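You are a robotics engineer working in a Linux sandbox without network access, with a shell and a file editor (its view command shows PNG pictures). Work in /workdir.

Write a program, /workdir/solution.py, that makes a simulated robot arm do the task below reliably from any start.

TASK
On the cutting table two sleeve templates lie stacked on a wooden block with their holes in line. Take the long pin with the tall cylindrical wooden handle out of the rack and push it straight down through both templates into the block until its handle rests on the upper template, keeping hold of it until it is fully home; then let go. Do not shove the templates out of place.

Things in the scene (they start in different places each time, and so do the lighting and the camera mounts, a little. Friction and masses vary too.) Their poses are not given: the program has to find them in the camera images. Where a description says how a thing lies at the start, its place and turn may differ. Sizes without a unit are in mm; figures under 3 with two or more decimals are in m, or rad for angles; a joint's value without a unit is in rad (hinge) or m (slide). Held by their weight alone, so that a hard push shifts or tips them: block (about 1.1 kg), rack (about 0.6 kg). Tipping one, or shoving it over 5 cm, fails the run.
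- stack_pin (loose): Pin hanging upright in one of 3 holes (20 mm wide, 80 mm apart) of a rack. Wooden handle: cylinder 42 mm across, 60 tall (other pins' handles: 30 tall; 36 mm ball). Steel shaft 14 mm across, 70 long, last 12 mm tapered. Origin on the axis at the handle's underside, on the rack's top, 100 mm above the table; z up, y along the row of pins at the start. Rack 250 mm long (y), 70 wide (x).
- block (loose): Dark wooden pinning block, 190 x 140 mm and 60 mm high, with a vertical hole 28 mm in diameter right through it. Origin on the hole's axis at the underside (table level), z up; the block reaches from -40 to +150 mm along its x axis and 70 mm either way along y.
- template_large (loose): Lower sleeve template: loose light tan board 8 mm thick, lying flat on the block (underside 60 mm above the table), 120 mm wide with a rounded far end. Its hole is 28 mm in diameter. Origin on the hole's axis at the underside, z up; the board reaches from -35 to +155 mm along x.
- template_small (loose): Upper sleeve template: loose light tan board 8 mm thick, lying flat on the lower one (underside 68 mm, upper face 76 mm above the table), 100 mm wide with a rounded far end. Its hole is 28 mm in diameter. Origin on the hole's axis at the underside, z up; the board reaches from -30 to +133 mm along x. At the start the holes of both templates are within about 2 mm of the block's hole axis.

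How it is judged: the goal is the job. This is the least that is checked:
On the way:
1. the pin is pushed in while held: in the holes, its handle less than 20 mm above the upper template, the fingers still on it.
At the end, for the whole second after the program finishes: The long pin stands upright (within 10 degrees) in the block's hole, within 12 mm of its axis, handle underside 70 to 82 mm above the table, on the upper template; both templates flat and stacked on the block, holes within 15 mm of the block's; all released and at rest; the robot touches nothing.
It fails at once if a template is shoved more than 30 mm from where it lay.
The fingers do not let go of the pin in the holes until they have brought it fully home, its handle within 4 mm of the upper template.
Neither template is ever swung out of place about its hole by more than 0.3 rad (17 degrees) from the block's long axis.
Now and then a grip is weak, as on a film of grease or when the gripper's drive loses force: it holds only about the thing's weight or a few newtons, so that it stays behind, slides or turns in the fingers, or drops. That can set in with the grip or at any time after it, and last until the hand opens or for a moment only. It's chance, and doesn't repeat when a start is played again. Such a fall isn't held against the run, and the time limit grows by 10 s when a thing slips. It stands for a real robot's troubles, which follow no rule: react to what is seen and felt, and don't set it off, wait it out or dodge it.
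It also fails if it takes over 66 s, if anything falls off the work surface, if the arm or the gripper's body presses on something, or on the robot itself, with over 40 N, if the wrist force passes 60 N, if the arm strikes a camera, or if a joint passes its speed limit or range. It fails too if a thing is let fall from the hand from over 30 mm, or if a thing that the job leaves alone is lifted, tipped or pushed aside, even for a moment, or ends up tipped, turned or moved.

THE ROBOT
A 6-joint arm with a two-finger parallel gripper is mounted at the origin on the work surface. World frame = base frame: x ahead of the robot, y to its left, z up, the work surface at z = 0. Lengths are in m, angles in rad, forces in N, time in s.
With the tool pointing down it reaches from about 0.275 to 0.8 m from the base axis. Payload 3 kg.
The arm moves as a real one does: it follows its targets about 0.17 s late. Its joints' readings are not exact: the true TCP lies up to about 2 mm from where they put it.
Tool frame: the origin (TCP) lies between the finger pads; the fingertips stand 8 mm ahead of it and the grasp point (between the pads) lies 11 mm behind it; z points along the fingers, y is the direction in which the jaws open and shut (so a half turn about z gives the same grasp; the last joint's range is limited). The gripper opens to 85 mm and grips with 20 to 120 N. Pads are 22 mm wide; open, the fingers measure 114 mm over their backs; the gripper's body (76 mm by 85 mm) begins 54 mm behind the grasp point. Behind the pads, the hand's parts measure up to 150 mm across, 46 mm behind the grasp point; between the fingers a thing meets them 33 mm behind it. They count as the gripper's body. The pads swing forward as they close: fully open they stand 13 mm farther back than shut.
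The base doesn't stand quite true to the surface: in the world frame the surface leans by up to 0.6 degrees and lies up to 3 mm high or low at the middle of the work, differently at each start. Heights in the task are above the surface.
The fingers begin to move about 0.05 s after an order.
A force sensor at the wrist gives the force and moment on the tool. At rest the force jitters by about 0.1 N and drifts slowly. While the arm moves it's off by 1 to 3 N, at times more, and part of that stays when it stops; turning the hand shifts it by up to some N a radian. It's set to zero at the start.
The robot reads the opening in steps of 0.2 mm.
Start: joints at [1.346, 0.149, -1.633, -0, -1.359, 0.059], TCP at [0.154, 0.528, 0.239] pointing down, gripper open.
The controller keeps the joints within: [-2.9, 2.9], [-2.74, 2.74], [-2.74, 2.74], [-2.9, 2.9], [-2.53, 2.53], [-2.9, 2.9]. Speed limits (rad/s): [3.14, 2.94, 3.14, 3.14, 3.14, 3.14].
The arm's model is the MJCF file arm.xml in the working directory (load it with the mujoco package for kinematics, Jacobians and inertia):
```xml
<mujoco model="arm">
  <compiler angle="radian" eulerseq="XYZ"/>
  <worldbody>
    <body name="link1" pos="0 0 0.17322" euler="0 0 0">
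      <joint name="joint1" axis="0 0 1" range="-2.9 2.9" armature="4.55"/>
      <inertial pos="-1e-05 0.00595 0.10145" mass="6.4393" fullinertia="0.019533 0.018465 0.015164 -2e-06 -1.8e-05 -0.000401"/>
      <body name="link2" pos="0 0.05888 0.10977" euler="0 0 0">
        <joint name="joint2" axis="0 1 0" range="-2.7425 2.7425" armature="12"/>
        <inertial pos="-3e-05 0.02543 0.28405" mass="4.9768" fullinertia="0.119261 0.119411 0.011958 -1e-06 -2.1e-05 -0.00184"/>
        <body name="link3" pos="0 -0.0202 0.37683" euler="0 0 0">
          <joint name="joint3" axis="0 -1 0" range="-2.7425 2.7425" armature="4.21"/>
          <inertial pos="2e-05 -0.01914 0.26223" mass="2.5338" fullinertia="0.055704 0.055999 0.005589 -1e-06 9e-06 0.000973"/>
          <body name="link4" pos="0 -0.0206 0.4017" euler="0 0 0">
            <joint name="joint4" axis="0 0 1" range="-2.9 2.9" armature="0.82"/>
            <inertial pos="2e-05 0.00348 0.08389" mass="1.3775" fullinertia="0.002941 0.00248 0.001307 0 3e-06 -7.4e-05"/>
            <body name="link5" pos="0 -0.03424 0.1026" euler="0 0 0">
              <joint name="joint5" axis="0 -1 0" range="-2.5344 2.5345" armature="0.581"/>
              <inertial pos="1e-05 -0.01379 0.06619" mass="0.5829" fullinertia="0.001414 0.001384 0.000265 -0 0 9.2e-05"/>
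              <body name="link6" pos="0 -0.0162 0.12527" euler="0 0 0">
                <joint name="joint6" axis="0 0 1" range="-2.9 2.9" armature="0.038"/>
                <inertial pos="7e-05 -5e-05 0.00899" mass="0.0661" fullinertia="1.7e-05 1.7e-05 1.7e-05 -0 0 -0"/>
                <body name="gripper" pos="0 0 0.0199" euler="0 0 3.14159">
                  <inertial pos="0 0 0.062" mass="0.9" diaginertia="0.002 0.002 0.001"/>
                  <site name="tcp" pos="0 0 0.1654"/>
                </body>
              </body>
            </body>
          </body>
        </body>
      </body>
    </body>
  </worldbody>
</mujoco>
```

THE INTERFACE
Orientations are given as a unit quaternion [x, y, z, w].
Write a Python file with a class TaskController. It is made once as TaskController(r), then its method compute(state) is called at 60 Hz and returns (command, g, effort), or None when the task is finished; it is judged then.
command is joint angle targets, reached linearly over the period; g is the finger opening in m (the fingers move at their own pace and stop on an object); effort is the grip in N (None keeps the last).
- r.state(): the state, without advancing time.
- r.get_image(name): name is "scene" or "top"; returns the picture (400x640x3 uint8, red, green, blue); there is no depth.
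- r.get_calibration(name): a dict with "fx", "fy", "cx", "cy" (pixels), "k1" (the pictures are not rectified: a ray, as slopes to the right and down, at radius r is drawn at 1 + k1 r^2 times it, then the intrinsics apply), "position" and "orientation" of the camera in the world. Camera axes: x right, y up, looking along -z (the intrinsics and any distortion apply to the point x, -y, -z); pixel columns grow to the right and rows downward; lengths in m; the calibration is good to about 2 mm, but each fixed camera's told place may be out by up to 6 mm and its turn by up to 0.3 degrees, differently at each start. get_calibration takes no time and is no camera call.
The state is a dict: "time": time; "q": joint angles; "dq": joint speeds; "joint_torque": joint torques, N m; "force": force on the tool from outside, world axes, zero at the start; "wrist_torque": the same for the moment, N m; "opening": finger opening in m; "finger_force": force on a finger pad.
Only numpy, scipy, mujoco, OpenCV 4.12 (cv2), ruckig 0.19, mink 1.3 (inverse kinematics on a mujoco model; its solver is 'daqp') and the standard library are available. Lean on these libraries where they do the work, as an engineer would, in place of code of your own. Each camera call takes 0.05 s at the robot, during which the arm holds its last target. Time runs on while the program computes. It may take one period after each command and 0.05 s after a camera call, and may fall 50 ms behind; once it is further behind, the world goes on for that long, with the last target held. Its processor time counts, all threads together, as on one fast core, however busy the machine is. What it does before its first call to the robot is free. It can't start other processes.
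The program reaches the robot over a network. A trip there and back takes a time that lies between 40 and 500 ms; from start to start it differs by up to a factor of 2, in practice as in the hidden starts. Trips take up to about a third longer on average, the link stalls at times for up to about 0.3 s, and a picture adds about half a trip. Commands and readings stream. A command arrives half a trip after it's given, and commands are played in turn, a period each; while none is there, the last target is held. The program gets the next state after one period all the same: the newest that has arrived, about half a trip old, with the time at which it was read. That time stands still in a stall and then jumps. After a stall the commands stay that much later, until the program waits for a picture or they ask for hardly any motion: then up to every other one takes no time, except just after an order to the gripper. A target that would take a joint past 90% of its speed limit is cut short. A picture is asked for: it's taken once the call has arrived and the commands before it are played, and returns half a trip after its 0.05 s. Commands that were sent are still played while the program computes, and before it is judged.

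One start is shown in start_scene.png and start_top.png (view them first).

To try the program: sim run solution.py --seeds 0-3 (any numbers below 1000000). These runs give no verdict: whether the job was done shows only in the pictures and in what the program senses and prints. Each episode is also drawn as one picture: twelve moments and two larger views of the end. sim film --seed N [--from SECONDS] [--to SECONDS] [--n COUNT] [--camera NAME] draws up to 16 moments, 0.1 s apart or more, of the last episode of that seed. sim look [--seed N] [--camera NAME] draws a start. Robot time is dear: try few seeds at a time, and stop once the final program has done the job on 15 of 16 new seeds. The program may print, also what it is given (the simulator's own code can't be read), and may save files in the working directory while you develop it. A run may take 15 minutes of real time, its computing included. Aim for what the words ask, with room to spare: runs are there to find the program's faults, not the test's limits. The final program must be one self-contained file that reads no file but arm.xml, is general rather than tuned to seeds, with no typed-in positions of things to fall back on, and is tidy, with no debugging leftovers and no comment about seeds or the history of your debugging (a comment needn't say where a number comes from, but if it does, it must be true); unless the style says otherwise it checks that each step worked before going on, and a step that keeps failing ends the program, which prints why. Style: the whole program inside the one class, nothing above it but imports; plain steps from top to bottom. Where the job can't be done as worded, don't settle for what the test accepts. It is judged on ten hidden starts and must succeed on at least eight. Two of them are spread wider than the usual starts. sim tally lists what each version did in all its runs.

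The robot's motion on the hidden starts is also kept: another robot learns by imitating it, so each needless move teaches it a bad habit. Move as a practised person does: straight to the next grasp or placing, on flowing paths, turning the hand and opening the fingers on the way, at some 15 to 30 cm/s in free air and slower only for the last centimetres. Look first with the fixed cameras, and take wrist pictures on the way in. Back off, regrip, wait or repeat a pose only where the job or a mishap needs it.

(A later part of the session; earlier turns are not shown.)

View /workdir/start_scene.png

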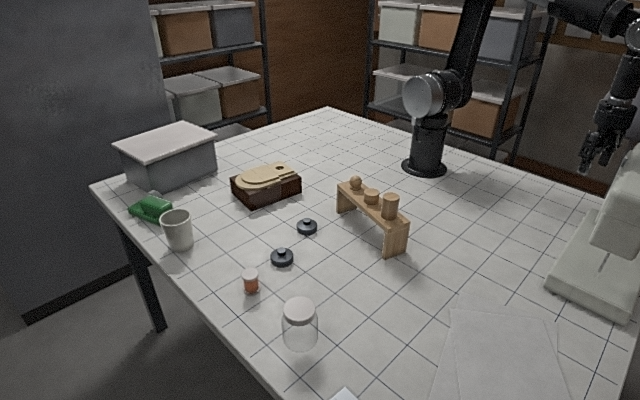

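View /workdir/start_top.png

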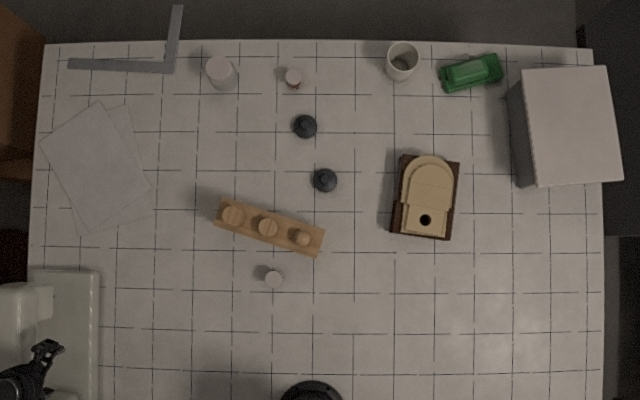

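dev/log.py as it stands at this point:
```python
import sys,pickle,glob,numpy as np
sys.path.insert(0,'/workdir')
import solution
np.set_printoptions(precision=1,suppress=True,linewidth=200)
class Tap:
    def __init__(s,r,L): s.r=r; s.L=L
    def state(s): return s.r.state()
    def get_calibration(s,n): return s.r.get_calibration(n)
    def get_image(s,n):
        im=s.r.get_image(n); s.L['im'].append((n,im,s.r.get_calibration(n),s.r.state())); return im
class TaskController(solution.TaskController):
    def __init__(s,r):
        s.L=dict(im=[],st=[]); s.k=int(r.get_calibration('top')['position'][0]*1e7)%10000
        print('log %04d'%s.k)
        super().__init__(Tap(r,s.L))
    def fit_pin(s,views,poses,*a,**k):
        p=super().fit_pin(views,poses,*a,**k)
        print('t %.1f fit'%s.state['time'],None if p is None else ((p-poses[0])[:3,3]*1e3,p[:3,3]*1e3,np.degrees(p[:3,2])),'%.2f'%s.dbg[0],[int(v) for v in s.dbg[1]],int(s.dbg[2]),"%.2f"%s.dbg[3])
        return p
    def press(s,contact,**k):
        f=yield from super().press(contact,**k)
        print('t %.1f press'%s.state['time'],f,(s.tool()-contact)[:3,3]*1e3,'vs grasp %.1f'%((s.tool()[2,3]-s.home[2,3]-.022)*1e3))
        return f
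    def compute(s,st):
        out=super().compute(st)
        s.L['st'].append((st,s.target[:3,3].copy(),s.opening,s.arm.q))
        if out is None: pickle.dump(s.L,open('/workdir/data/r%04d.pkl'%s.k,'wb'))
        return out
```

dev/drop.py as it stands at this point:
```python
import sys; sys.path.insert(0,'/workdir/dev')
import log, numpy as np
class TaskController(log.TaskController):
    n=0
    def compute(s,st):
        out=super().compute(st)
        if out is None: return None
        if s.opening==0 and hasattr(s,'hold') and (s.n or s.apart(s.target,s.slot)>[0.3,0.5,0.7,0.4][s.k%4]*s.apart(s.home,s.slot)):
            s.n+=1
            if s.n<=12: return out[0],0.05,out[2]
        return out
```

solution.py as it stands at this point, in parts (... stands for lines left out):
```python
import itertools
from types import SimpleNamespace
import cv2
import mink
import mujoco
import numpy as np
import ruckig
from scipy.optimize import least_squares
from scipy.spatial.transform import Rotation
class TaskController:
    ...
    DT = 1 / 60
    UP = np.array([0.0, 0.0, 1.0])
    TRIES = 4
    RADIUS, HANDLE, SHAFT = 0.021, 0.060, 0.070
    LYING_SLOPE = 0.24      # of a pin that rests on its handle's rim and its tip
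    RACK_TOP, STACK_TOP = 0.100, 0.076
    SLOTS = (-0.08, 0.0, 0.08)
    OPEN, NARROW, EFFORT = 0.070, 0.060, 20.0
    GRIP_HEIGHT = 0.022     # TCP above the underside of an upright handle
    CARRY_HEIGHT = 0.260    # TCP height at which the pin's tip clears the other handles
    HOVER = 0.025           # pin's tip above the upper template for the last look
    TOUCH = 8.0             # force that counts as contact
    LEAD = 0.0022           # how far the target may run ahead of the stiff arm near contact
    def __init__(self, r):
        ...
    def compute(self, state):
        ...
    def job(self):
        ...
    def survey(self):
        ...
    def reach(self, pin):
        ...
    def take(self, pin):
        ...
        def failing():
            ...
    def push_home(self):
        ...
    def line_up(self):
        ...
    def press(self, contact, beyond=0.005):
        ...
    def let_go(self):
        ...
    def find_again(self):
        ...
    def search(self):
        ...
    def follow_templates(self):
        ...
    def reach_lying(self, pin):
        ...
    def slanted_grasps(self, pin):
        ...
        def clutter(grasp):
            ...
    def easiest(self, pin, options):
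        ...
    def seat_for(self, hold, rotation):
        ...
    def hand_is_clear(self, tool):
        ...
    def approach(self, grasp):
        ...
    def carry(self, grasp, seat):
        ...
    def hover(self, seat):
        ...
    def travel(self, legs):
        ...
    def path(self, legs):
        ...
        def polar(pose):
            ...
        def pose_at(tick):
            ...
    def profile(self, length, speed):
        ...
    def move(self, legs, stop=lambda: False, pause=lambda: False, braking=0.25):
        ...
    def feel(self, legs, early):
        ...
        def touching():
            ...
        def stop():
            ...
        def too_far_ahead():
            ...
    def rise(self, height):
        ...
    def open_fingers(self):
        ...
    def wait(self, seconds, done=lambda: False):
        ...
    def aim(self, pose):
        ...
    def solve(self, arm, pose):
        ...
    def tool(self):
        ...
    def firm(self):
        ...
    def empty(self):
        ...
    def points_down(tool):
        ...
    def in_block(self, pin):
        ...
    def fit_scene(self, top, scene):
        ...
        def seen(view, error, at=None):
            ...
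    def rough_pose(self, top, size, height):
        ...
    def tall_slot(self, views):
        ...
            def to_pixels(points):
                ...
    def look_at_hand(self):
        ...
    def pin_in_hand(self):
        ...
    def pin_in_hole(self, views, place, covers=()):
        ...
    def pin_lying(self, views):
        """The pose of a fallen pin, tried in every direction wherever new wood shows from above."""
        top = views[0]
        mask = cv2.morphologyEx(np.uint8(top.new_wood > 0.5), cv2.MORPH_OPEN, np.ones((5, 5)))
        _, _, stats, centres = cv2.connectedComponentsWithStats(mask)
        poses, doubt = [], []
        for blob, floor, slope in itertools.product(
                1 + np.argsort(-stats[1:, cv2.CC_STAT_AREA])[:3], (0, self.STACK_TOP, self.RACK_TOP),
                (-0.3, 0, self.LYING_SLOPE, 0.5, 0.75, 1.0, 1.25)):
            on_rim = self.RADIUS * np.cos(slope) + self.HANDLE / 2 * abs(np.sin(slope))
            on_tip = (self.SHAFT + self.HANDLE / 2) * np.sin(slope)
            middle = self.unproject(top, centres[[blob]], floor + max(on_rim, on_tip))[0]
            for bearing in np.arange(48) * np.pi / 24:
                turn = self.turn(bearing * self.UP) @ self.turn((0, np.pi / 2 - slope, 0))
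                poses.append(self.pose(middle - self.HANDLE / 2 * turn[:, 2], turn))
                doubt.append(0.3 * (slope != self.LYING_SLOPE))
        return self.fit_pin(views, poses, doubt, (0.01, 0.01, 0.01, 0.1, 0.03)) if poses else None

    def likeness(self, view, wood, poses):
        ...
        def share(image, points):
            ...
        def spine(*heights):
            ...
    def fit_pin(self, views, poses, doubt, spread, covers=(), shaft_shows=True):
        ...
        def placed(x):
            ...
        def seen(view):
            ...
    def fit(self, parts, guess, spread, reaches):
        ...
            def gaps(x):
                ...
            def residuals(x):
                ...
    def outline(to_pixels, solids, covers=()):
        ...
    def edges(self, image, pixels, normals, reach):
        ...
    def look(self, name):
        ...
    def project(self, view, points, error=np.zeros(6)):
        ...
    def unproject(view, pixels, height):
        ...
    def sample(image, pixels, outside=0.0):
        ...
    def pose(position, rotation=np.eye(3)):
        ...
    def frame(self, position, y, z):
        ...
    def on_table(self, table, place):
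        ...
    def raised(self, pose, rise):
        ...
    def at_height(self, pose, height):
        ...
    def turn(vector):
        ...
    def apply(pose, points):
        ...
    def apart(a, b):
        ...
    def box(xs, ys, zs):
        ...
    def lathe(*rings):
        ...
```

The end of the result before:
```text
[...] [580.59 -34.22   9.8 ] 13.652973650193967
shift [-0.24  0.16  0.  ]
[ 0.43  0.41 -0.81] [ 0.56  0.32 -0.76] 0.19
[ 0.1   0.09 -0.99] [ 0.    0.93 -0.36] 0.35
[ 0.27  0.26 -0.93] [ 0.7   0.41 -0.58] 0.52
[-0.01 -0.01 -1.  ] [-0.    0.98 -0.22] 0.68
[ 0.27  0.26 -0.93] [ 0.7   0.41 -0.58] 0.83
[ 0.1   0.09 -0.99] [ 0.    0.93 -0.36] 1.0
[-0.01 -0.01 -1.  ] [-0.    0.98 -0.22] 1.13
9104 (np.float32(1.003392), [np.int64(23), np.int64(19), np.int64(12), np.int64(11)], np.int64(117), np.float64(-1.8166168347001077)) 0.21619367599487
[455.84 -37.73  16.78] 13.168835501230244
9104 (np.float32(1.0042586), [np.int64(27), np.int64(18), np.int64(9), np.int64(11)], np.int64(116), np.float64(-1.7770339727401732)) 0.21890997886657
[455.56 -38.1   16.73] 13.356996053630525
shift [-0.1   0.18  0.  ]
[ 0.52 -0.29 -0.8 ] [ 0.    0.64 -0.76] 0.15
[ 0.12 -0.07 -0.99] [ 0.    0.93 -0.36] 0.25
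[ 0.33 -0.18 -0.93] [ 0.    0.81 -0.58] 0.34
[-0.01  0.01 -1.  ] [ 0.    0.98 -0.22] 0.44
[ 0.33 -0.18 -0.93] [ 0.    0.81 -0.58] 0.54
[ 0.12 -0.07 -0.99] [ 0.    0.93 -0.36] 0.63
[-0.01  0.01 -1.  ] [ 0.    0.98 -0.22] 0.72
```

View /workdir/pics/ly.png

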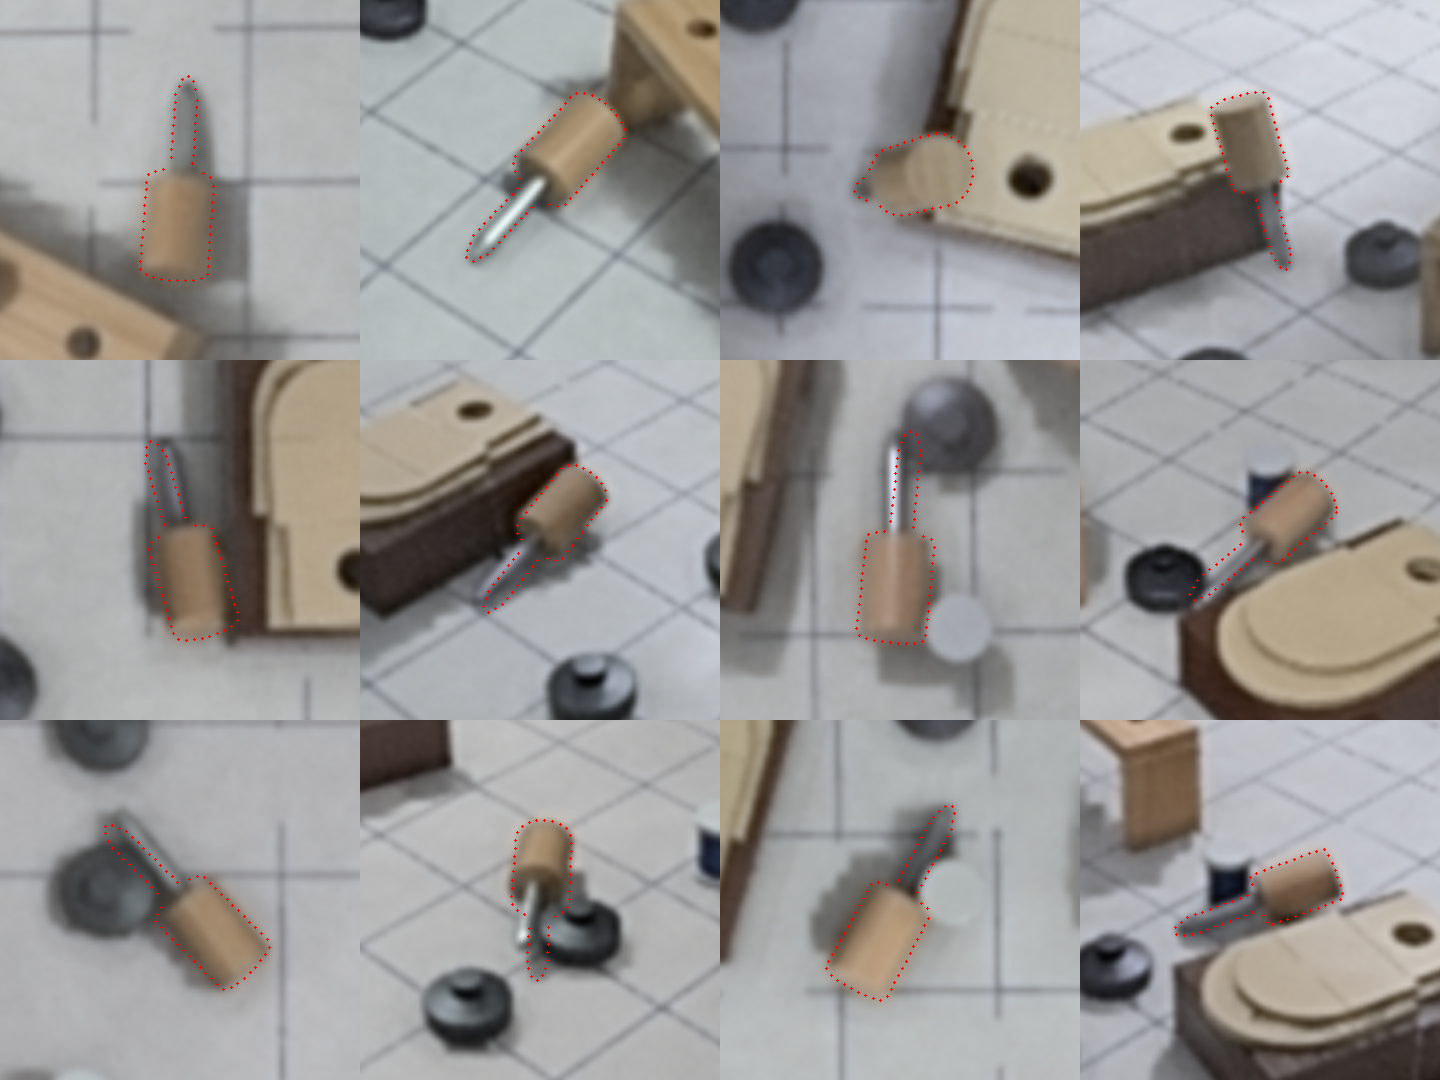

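```bash
cd /workdir; sed -i 's/doubt.append(0.3 \*/doubt.append(0.15 */' solution.py
cat > dev/slip.py <<'E'
import sys; sys.path.insert(0,'/workdir/dev')
import log, numpy as np
class TaskController(log.TaskController):
    n=0
    def compute(s,st):
        out=super().compute(st)
        if out is None: return None
        if s.opening==0 and hasattr(s,'hold') and (s.n or s.apart(s.target,s.slot)>0.5*s.apart(s.home,s.slot)):
            s.n+=1
            if s.n<=3: return out[0],0.046,out[2]
        return out
E
cat > dev/holedrop.py <<'E'
import sys; sys.path.insert(0,'/workdir/dev')
import log, numpy as np
class TaskController(log.TaskController):
    n=0
    def compute(s,st):
        out=super().compute(st)
        if out is None: return None
        if s.opening==0 and hasattr(s,'hold') and (s.n or (s.apart(s.target,s.home)<.01 and s.target[2,3]-s.seat[2,3]<(.085,.06)[s.k%2])):
            s.n+=1
            if s.n==1: print('inject',s.k%2,st['time'])
            if s.n<=10: return out[0],0.046,out[2]
        return out
E
sim run dev/drop.py --seeds 12,18,19 | grep -v "fit None"; sim run dev/slip.py --seeds 22-23; sim run dev/holedrop.py --seeds 24-25
```

```text
seed 12: ran (57.45 s, 1.06 s of it while the program computed)
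  peaks (forces smoothed over 0.04 s; joint_speed as a share of its limit): {'wrist_N': 14.08, 'joint_speed': 0.39}
  printed:
    log 1727
    The grip is weak: gripping again.
    The pin is not in the fingers: looking for it.
    t 14.8 fit (array([ 27.6,  25.7, -26.4]), array([593.9, -39.4,  11.4]), array([  0.8, -55.6,  13.7])) 0.98 [15, 21, 7, 2] 132 -2.27
    t 15.9 fit (array([ 27.2,  26.5, -26.6]), array([593.7, -39. ,  11.2]), array([  1.2, -55.7,  13.6])) 0.98 [15, 20, 8, 3] 132 -2.31
    The grip is weak: gripping again.
    The grip is weak: gripping again.
    t 37.4 fit (array([ 1.7, -2.8, -0.4]), array([ 548. , -210.1,  173. ]), array([-0.1,  1.9, 57.3])) 0.84 [14, 9] 0 0.08
    t 38.8 press True [-0.4 -0.7  2.2] vs grasp 78.5
    The pin is not home yet: trying again.
    t 40.4 fit (array([ 0.4, -0.8,  1.2]), array([ 545.5, -206.3,  171.9]), array([ 0.1,  3. , 57.2])) 0.85 [13, 14] 0 0.14
    The pin has shifted in the fingers: correcting.
    t 41.4 fit (array([-0.2,  0.3,  3.9]), array([ 546. , -206.5,  176.8]), array([-0.1,  1. , 57.3])) 0.86 [14, 16] 78 -0.05
    t 46.8 press False [ -0.3   0.3 -20.3] vs grasp 57.2
    t 48.5 press True [0.2 0.1 2.9] vs grasp 10.4
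    t 50.0 fit (array([-1. ,  0.6, -0.7]), array([ 545. , -206.7,   76.8]), array([-0.1,  0.2, 57.3])) 0.63 [25] 0 9.44
    Taking a look with both cameras.
    t 54.8 fit (array([-1.1,  1.2,  0.5]), array([ 544.9, -206. ,   78. ]), array([-0.1,  0.1, 57.3])) 0.90 [18, 30] 0 10.87
    t 54.8 fit (array([ 5.2, -3.3,  0.6]), array([592.9, 242.1, 100.7]), array([-0.1,  0.2, 57.3])) 0.92 [6, 11] 0 10.75
    t 55.8 fit (array([-1.1,  1.5,  0.3]), array([ 544.9, -205.7,   77.8]), array([-0.1,  0.2, 57.3])) 0.91 [22, 32] 0 10.89
    The pin is home.
seed 18: ran (64.34 s, 1.08 s of it while the program computed)
  peaks (forces smoothed over 0.04 s; joint_speed as a share of its limit): {'wrist_N': 12.85, 'joint_speed': 0.38}
  printed:
    log 9401
    The pin is not in the fingers: looking for it.
    t 13.6 fit (array([19.6,  7.9, 28.9]), array([569.4, -73. ,  66.7]), array([ -1.1, -19.1,  54. ])) 0.88 [31, 30, 5, 19] 323 -2.13
    t 15.0 fit (array([19.7,  8. , 29.1]), array([569.6, -73. ,  66.9]), array([ -1.3, -19.6,  53.8])) 0.88 [33, 30, 5, 17] 321 -2.19
    t 32.3 fit (array([-0.7,  0.8,  0.9]), array([ 571.1, -150.3,  172.9]), array([-0. , -1.2, 57.3])) 0.82 [16, 18] 0 0.14
    t 38.3 press False [ -0.2   0.3 -20.3] vs grasp 54.0
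    t 41.6 press False [-0.  0. -5.] vs grasp -0.7
    The pin is not home yet: trying again.
    t 44.2 fit (array([ 0.4, -1. ,  8.2]), array([ 571.9, -152.1,  179. ]), array([ 0.1, -1. , 57.3])) 0.86 [15, 19] 47 -0.40
    t 50.6 press False [  0.2   0.7 -19.9] vs grasp 49.2
    t 53.9 press False [-0.2  0.2 -5.2] vs grasp -6.1
    t 54.6 fit (array([-0. ,  0.4, -0.2]), array([ 571.6, -150.7,   75.9]), array([-0. , -0. , 57.3])) 0.71 [15] 0 0.21
    t 56.3 fit (array([-0.2,  0.7, -1.7]), array([ 571.4, -150.4,   74.4]), array([-0. , -0. , 57.3])) 0.82 [35] 0 9.85
    Taking a look with both cameras.
    t 61.3 fit (array([-0.5,  1.7, -1.1]), array([ 571. , -149.4,   75. ]), array([-0. , -0. , 57.3])) 0.92 [23, 33] 0 11.16
    t 61.3 fit (array([26.9, 25. , 55.2]), array([ 583.5, -134.6,   93. ]), array([-34.1, -44. ,  13.7])) 0.76 [11, 33, 5, 6] 463 -1.37
    t 62.7 fit (array([-0.5,  1.7, -1.1]), array([ 571. , -149.4,   75.1]), array([-0. , -0. , 57.3])) 0.91 [23, 33] 0 11.18
    t 62.7 fit (array([28.1, 27.9, 57.5]), array([ 581.6, -134. ,   95.3]), array([-32.7, -47. ,   0. ])) 0.74 [14, 19, 3, 2] 416 -1.59
    The pin is home.
seed 19: ran (65.24 s, 1.1 s of it while the program computed)
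  peaks (forces smoothed over 0.04 s; joint_speed as a share of its limit): {'wrist_N': 14.09, 'joint_speed': 0.38}
  printed:
    log 7689
    The pin is not in the fingers: looking for it.
    t 12.7 fit (array([ 48.4,  18.9, -20.6]), array([581. , -53.2,  17.2]), array([-40.6, -38.2,  13.1])) 0.98 [29, 24, 8, 7] 126 -1.78
    t 14.1 fit (array([ 49.3,  19.2, -20.9]), array([581.3, -53.1,  16.9]), array([-40.5, -38.3,  13.3])) 0.98 [29, 25, 7, 7] 126 -1.85
    t 31.9 fit (array([-8.2, -2.6,  0.1]), array([ 501.9, -317.7,  169.7]), array([ 9.4,  5.5, 56.2])) 0.96 [18, 11] 112 -0.17
    The pin has shifted in the fingers: correcting.
    t 33.4 fit (array([-1.6,  0.3,  1.2]), array([ 508.4, -314.9,  170.2]), array([ 0.6,  0.4, 57.3])) 0.95 [16, 14] 0 0.13
    t 37.0 press True [ 0.6  0.2 -7.4] vs grasp 80.3
    t 37.7 fit (array([-0.4,  0. , 56.3]), array([ 509.5, -314.8,  130.3]), array([-0. , -0.2, 57.3])) 0.79 [9] 13 -0.31
    The pin is not home yet: trying again.
    t 39.0 fit (array([1.1, 2.6, 5.4]), array([ 510.9, -312.4,  173.7]), array([-4.7, -2.9, 57. ])) 0.89 [16, 10] 76 -0.03
    The pin has shifted in the fingers: correcting.
    t 40.3 fit (array([-1.1,  0.1,  1.8]), array([ 508.6, -314.4,  170.7]), array([ 0.7,  0.3, 57.3])) 0.92 [14, 15] 0 0.14
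    t 43.5 press True [ 0.6  0.2 -4.9] vs grasp 81.3
    t 44.2 fit (array([ 0. , -3.7, 62.6]), array([ 509.9, -318.5,  136.6]), array([-0. , -0.2, 57.3])) 0.93 [17] 13 -0.41
    The pin is not home yet: trying again.
    t 45.5 fit (array([ 0. , -0.1,  2.2]), array([ 510.3, -314.5,  170.5]), array([ 1.1,  0.5, 57.3])) 0.90 [12, 15] 0 0.11
    t 51.7 press False [ -0.1  -0.1 -20. ] vs grasp 67.0
    t 54.8 press True [ 0.5  0.3 -3.1] vs grasp 13.9
    t 56.5 fit (array([ 1.7, -1.5, -0.5]), array([ 511.6, -316.3,   73.5]), array([-0. , -0.2, 57.3])) 1.01 [30] 0 10.24
    Taking a look with both cameras.
    t 62.2 fit (array([ 1. , -3. ,  0.9]), array([ 510.9, -317.8,   74.9]), array([-0.1, -0.2, 57.3])) 1.00 [30, 23] 0 11.31
    t 62.2 fit (array([21.9, 11.7, 27.2]), array([ 509.3, -323.9,   65. ]), array([ 7.1, 16.1, 54.5])) 0.94 [17, 12, 0, 5] 296 -1.92
    t 63.5 fit (array([ 1.1, -2.7,  0.8]), array([ 511. , -317.5,   74.8]), array([-0. , -0.2, 57.3])) 1.00 [30, 23] 0 11.33
    t 63.5 fit (array([12.4,  2.8, 32.2]), array([ 500. , -332.1,   70. ]), array([12.3, 13.6, 54.3])) 0.92 [12, 25, 0, 2] 293 -1.97
    The pin is home.
seed 12 drawn, picture: /workdir/pics/film_54_12.png
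seed 18 drawn, picture: /workdir/pics/film_54_18.png
seed 19 drawn, picture: /workdir/pics/film_54_19.png
3 run
seed 22: ran (12.76 s, 0.32 s of it while the program computed)
  peaks (forces smoothed over 0.04 s; joint_speed as a share of its limit): {'wrist_N': 16.82, 'joint_speed': 0.19}
  printed:
    log 2565
    t 7.8 fit (array([ -0.1,   4.3, -31.9]), array([ 468. , -156.9,  137. ]), array([-0.4, -2.3, 57.2])) 0.95 [26, 14] 358 -0.77
    t 9.9 press True [0.1 0.  0.2] vs grasp 35.8
    t 11.4 fit (array([ 0.1, -1.4,  1.7]), array([ 468.1, -162.6,   75.4]), array([ 0. , -0. , 57.3])) 0.88 [29] 0 9.82
    The pin is home.
seed 23: ran (15.27 s, 0.23 s of it while the program computed)
  peaks (forces smoothed over 0.04 s; joint_speed as a share of its limit): {'wrist_N': 12.8, 'joint_speed': 0.16}
  printed:
    log 7304
    t 10.0 fit (array([ -0.5,   1.3, -27.2]), array([609.4, 225.3, 144.7]), array([-0.2,  0.1, 57.3])) 0.89 [27, 13] 326 -0.63
    t 12.2 press True [0.4 0.1 1.8] vs grasp 32.8
    t 13.9 fit (array([-1.4, -0.9,  0.6]), array([608.7, 223.4,  77.4]), array([-0.2,  0.1, 57.3])) 0.98 [40] 0 10.40
    The pin is home.
seed 22 drawn, picture: /workdir/pics/film_56_22.png
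seed 23 drawn, picture: /workdir/pics/film_56_23.png
2 run
seed 24: ran (15.49 s, 0.27 s of it while the program computed)
  peaks (forces smoothed over 0.04 s; joint_speed as a share of its limit): {'wrist_N': 33.65, 'joint_speed': 0.19}
  printed:
    log 1050
    t 7.9 fit (array([-0.6,  1.4,  3.4]), array([ 481.4, -124.5,  173.6]), array([-0.2, -0.4, 57.3])) 0.85 [12, 18] 78 -0.02
    inject 0 8.2417
    t 9.0 press False [-0.7  0.9 59.7] vs grasp 60.2
    The pin is not in the fingers: looking for it.
    t 10.4 fit (array([-1.3,  1.9, -1. ]), array([ 481.1, -124.1,   74.4]), array([-0.2, -0.1, 57.3])) 0.98 [31] 0 10.27
    t 12.5 press True [ 1.1 -0.2 -0.2] vs grasp -0.2
    t 14.1 fit (array([-2.2,  2.1, -0.7]), array([ 480.1, -123.9,   74.7]), array([-0.2, -0.1, 57.3])) 0.97 [31] 0 10.20
    The pin is home.
seed 25: stopped at 12.05 s: the force at the wrist passed 60 N (12.05 s, 0.12 s of it while the program computed)
  peaks (forces smoothed over 0.04 s; joint_speed as a share of its limit): {'wrist_N': 61.4, 'joint_speed': 0.18}
  printed:
    log 9291
    t 10.9 fit (array([ 0.3, -1.4,  3.3]), array([413. , 219.9, 171.8]), array([ 0. ,  0.4, 57.3])) 0.71 [12, 20] 0 0.15
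    inject 1 11.45
seed 24 drawn, picture: /workdir/pics/film_58_24.png
seed 25 drawn, picture: /workdir/pics/film_58_25.png
2 run
```

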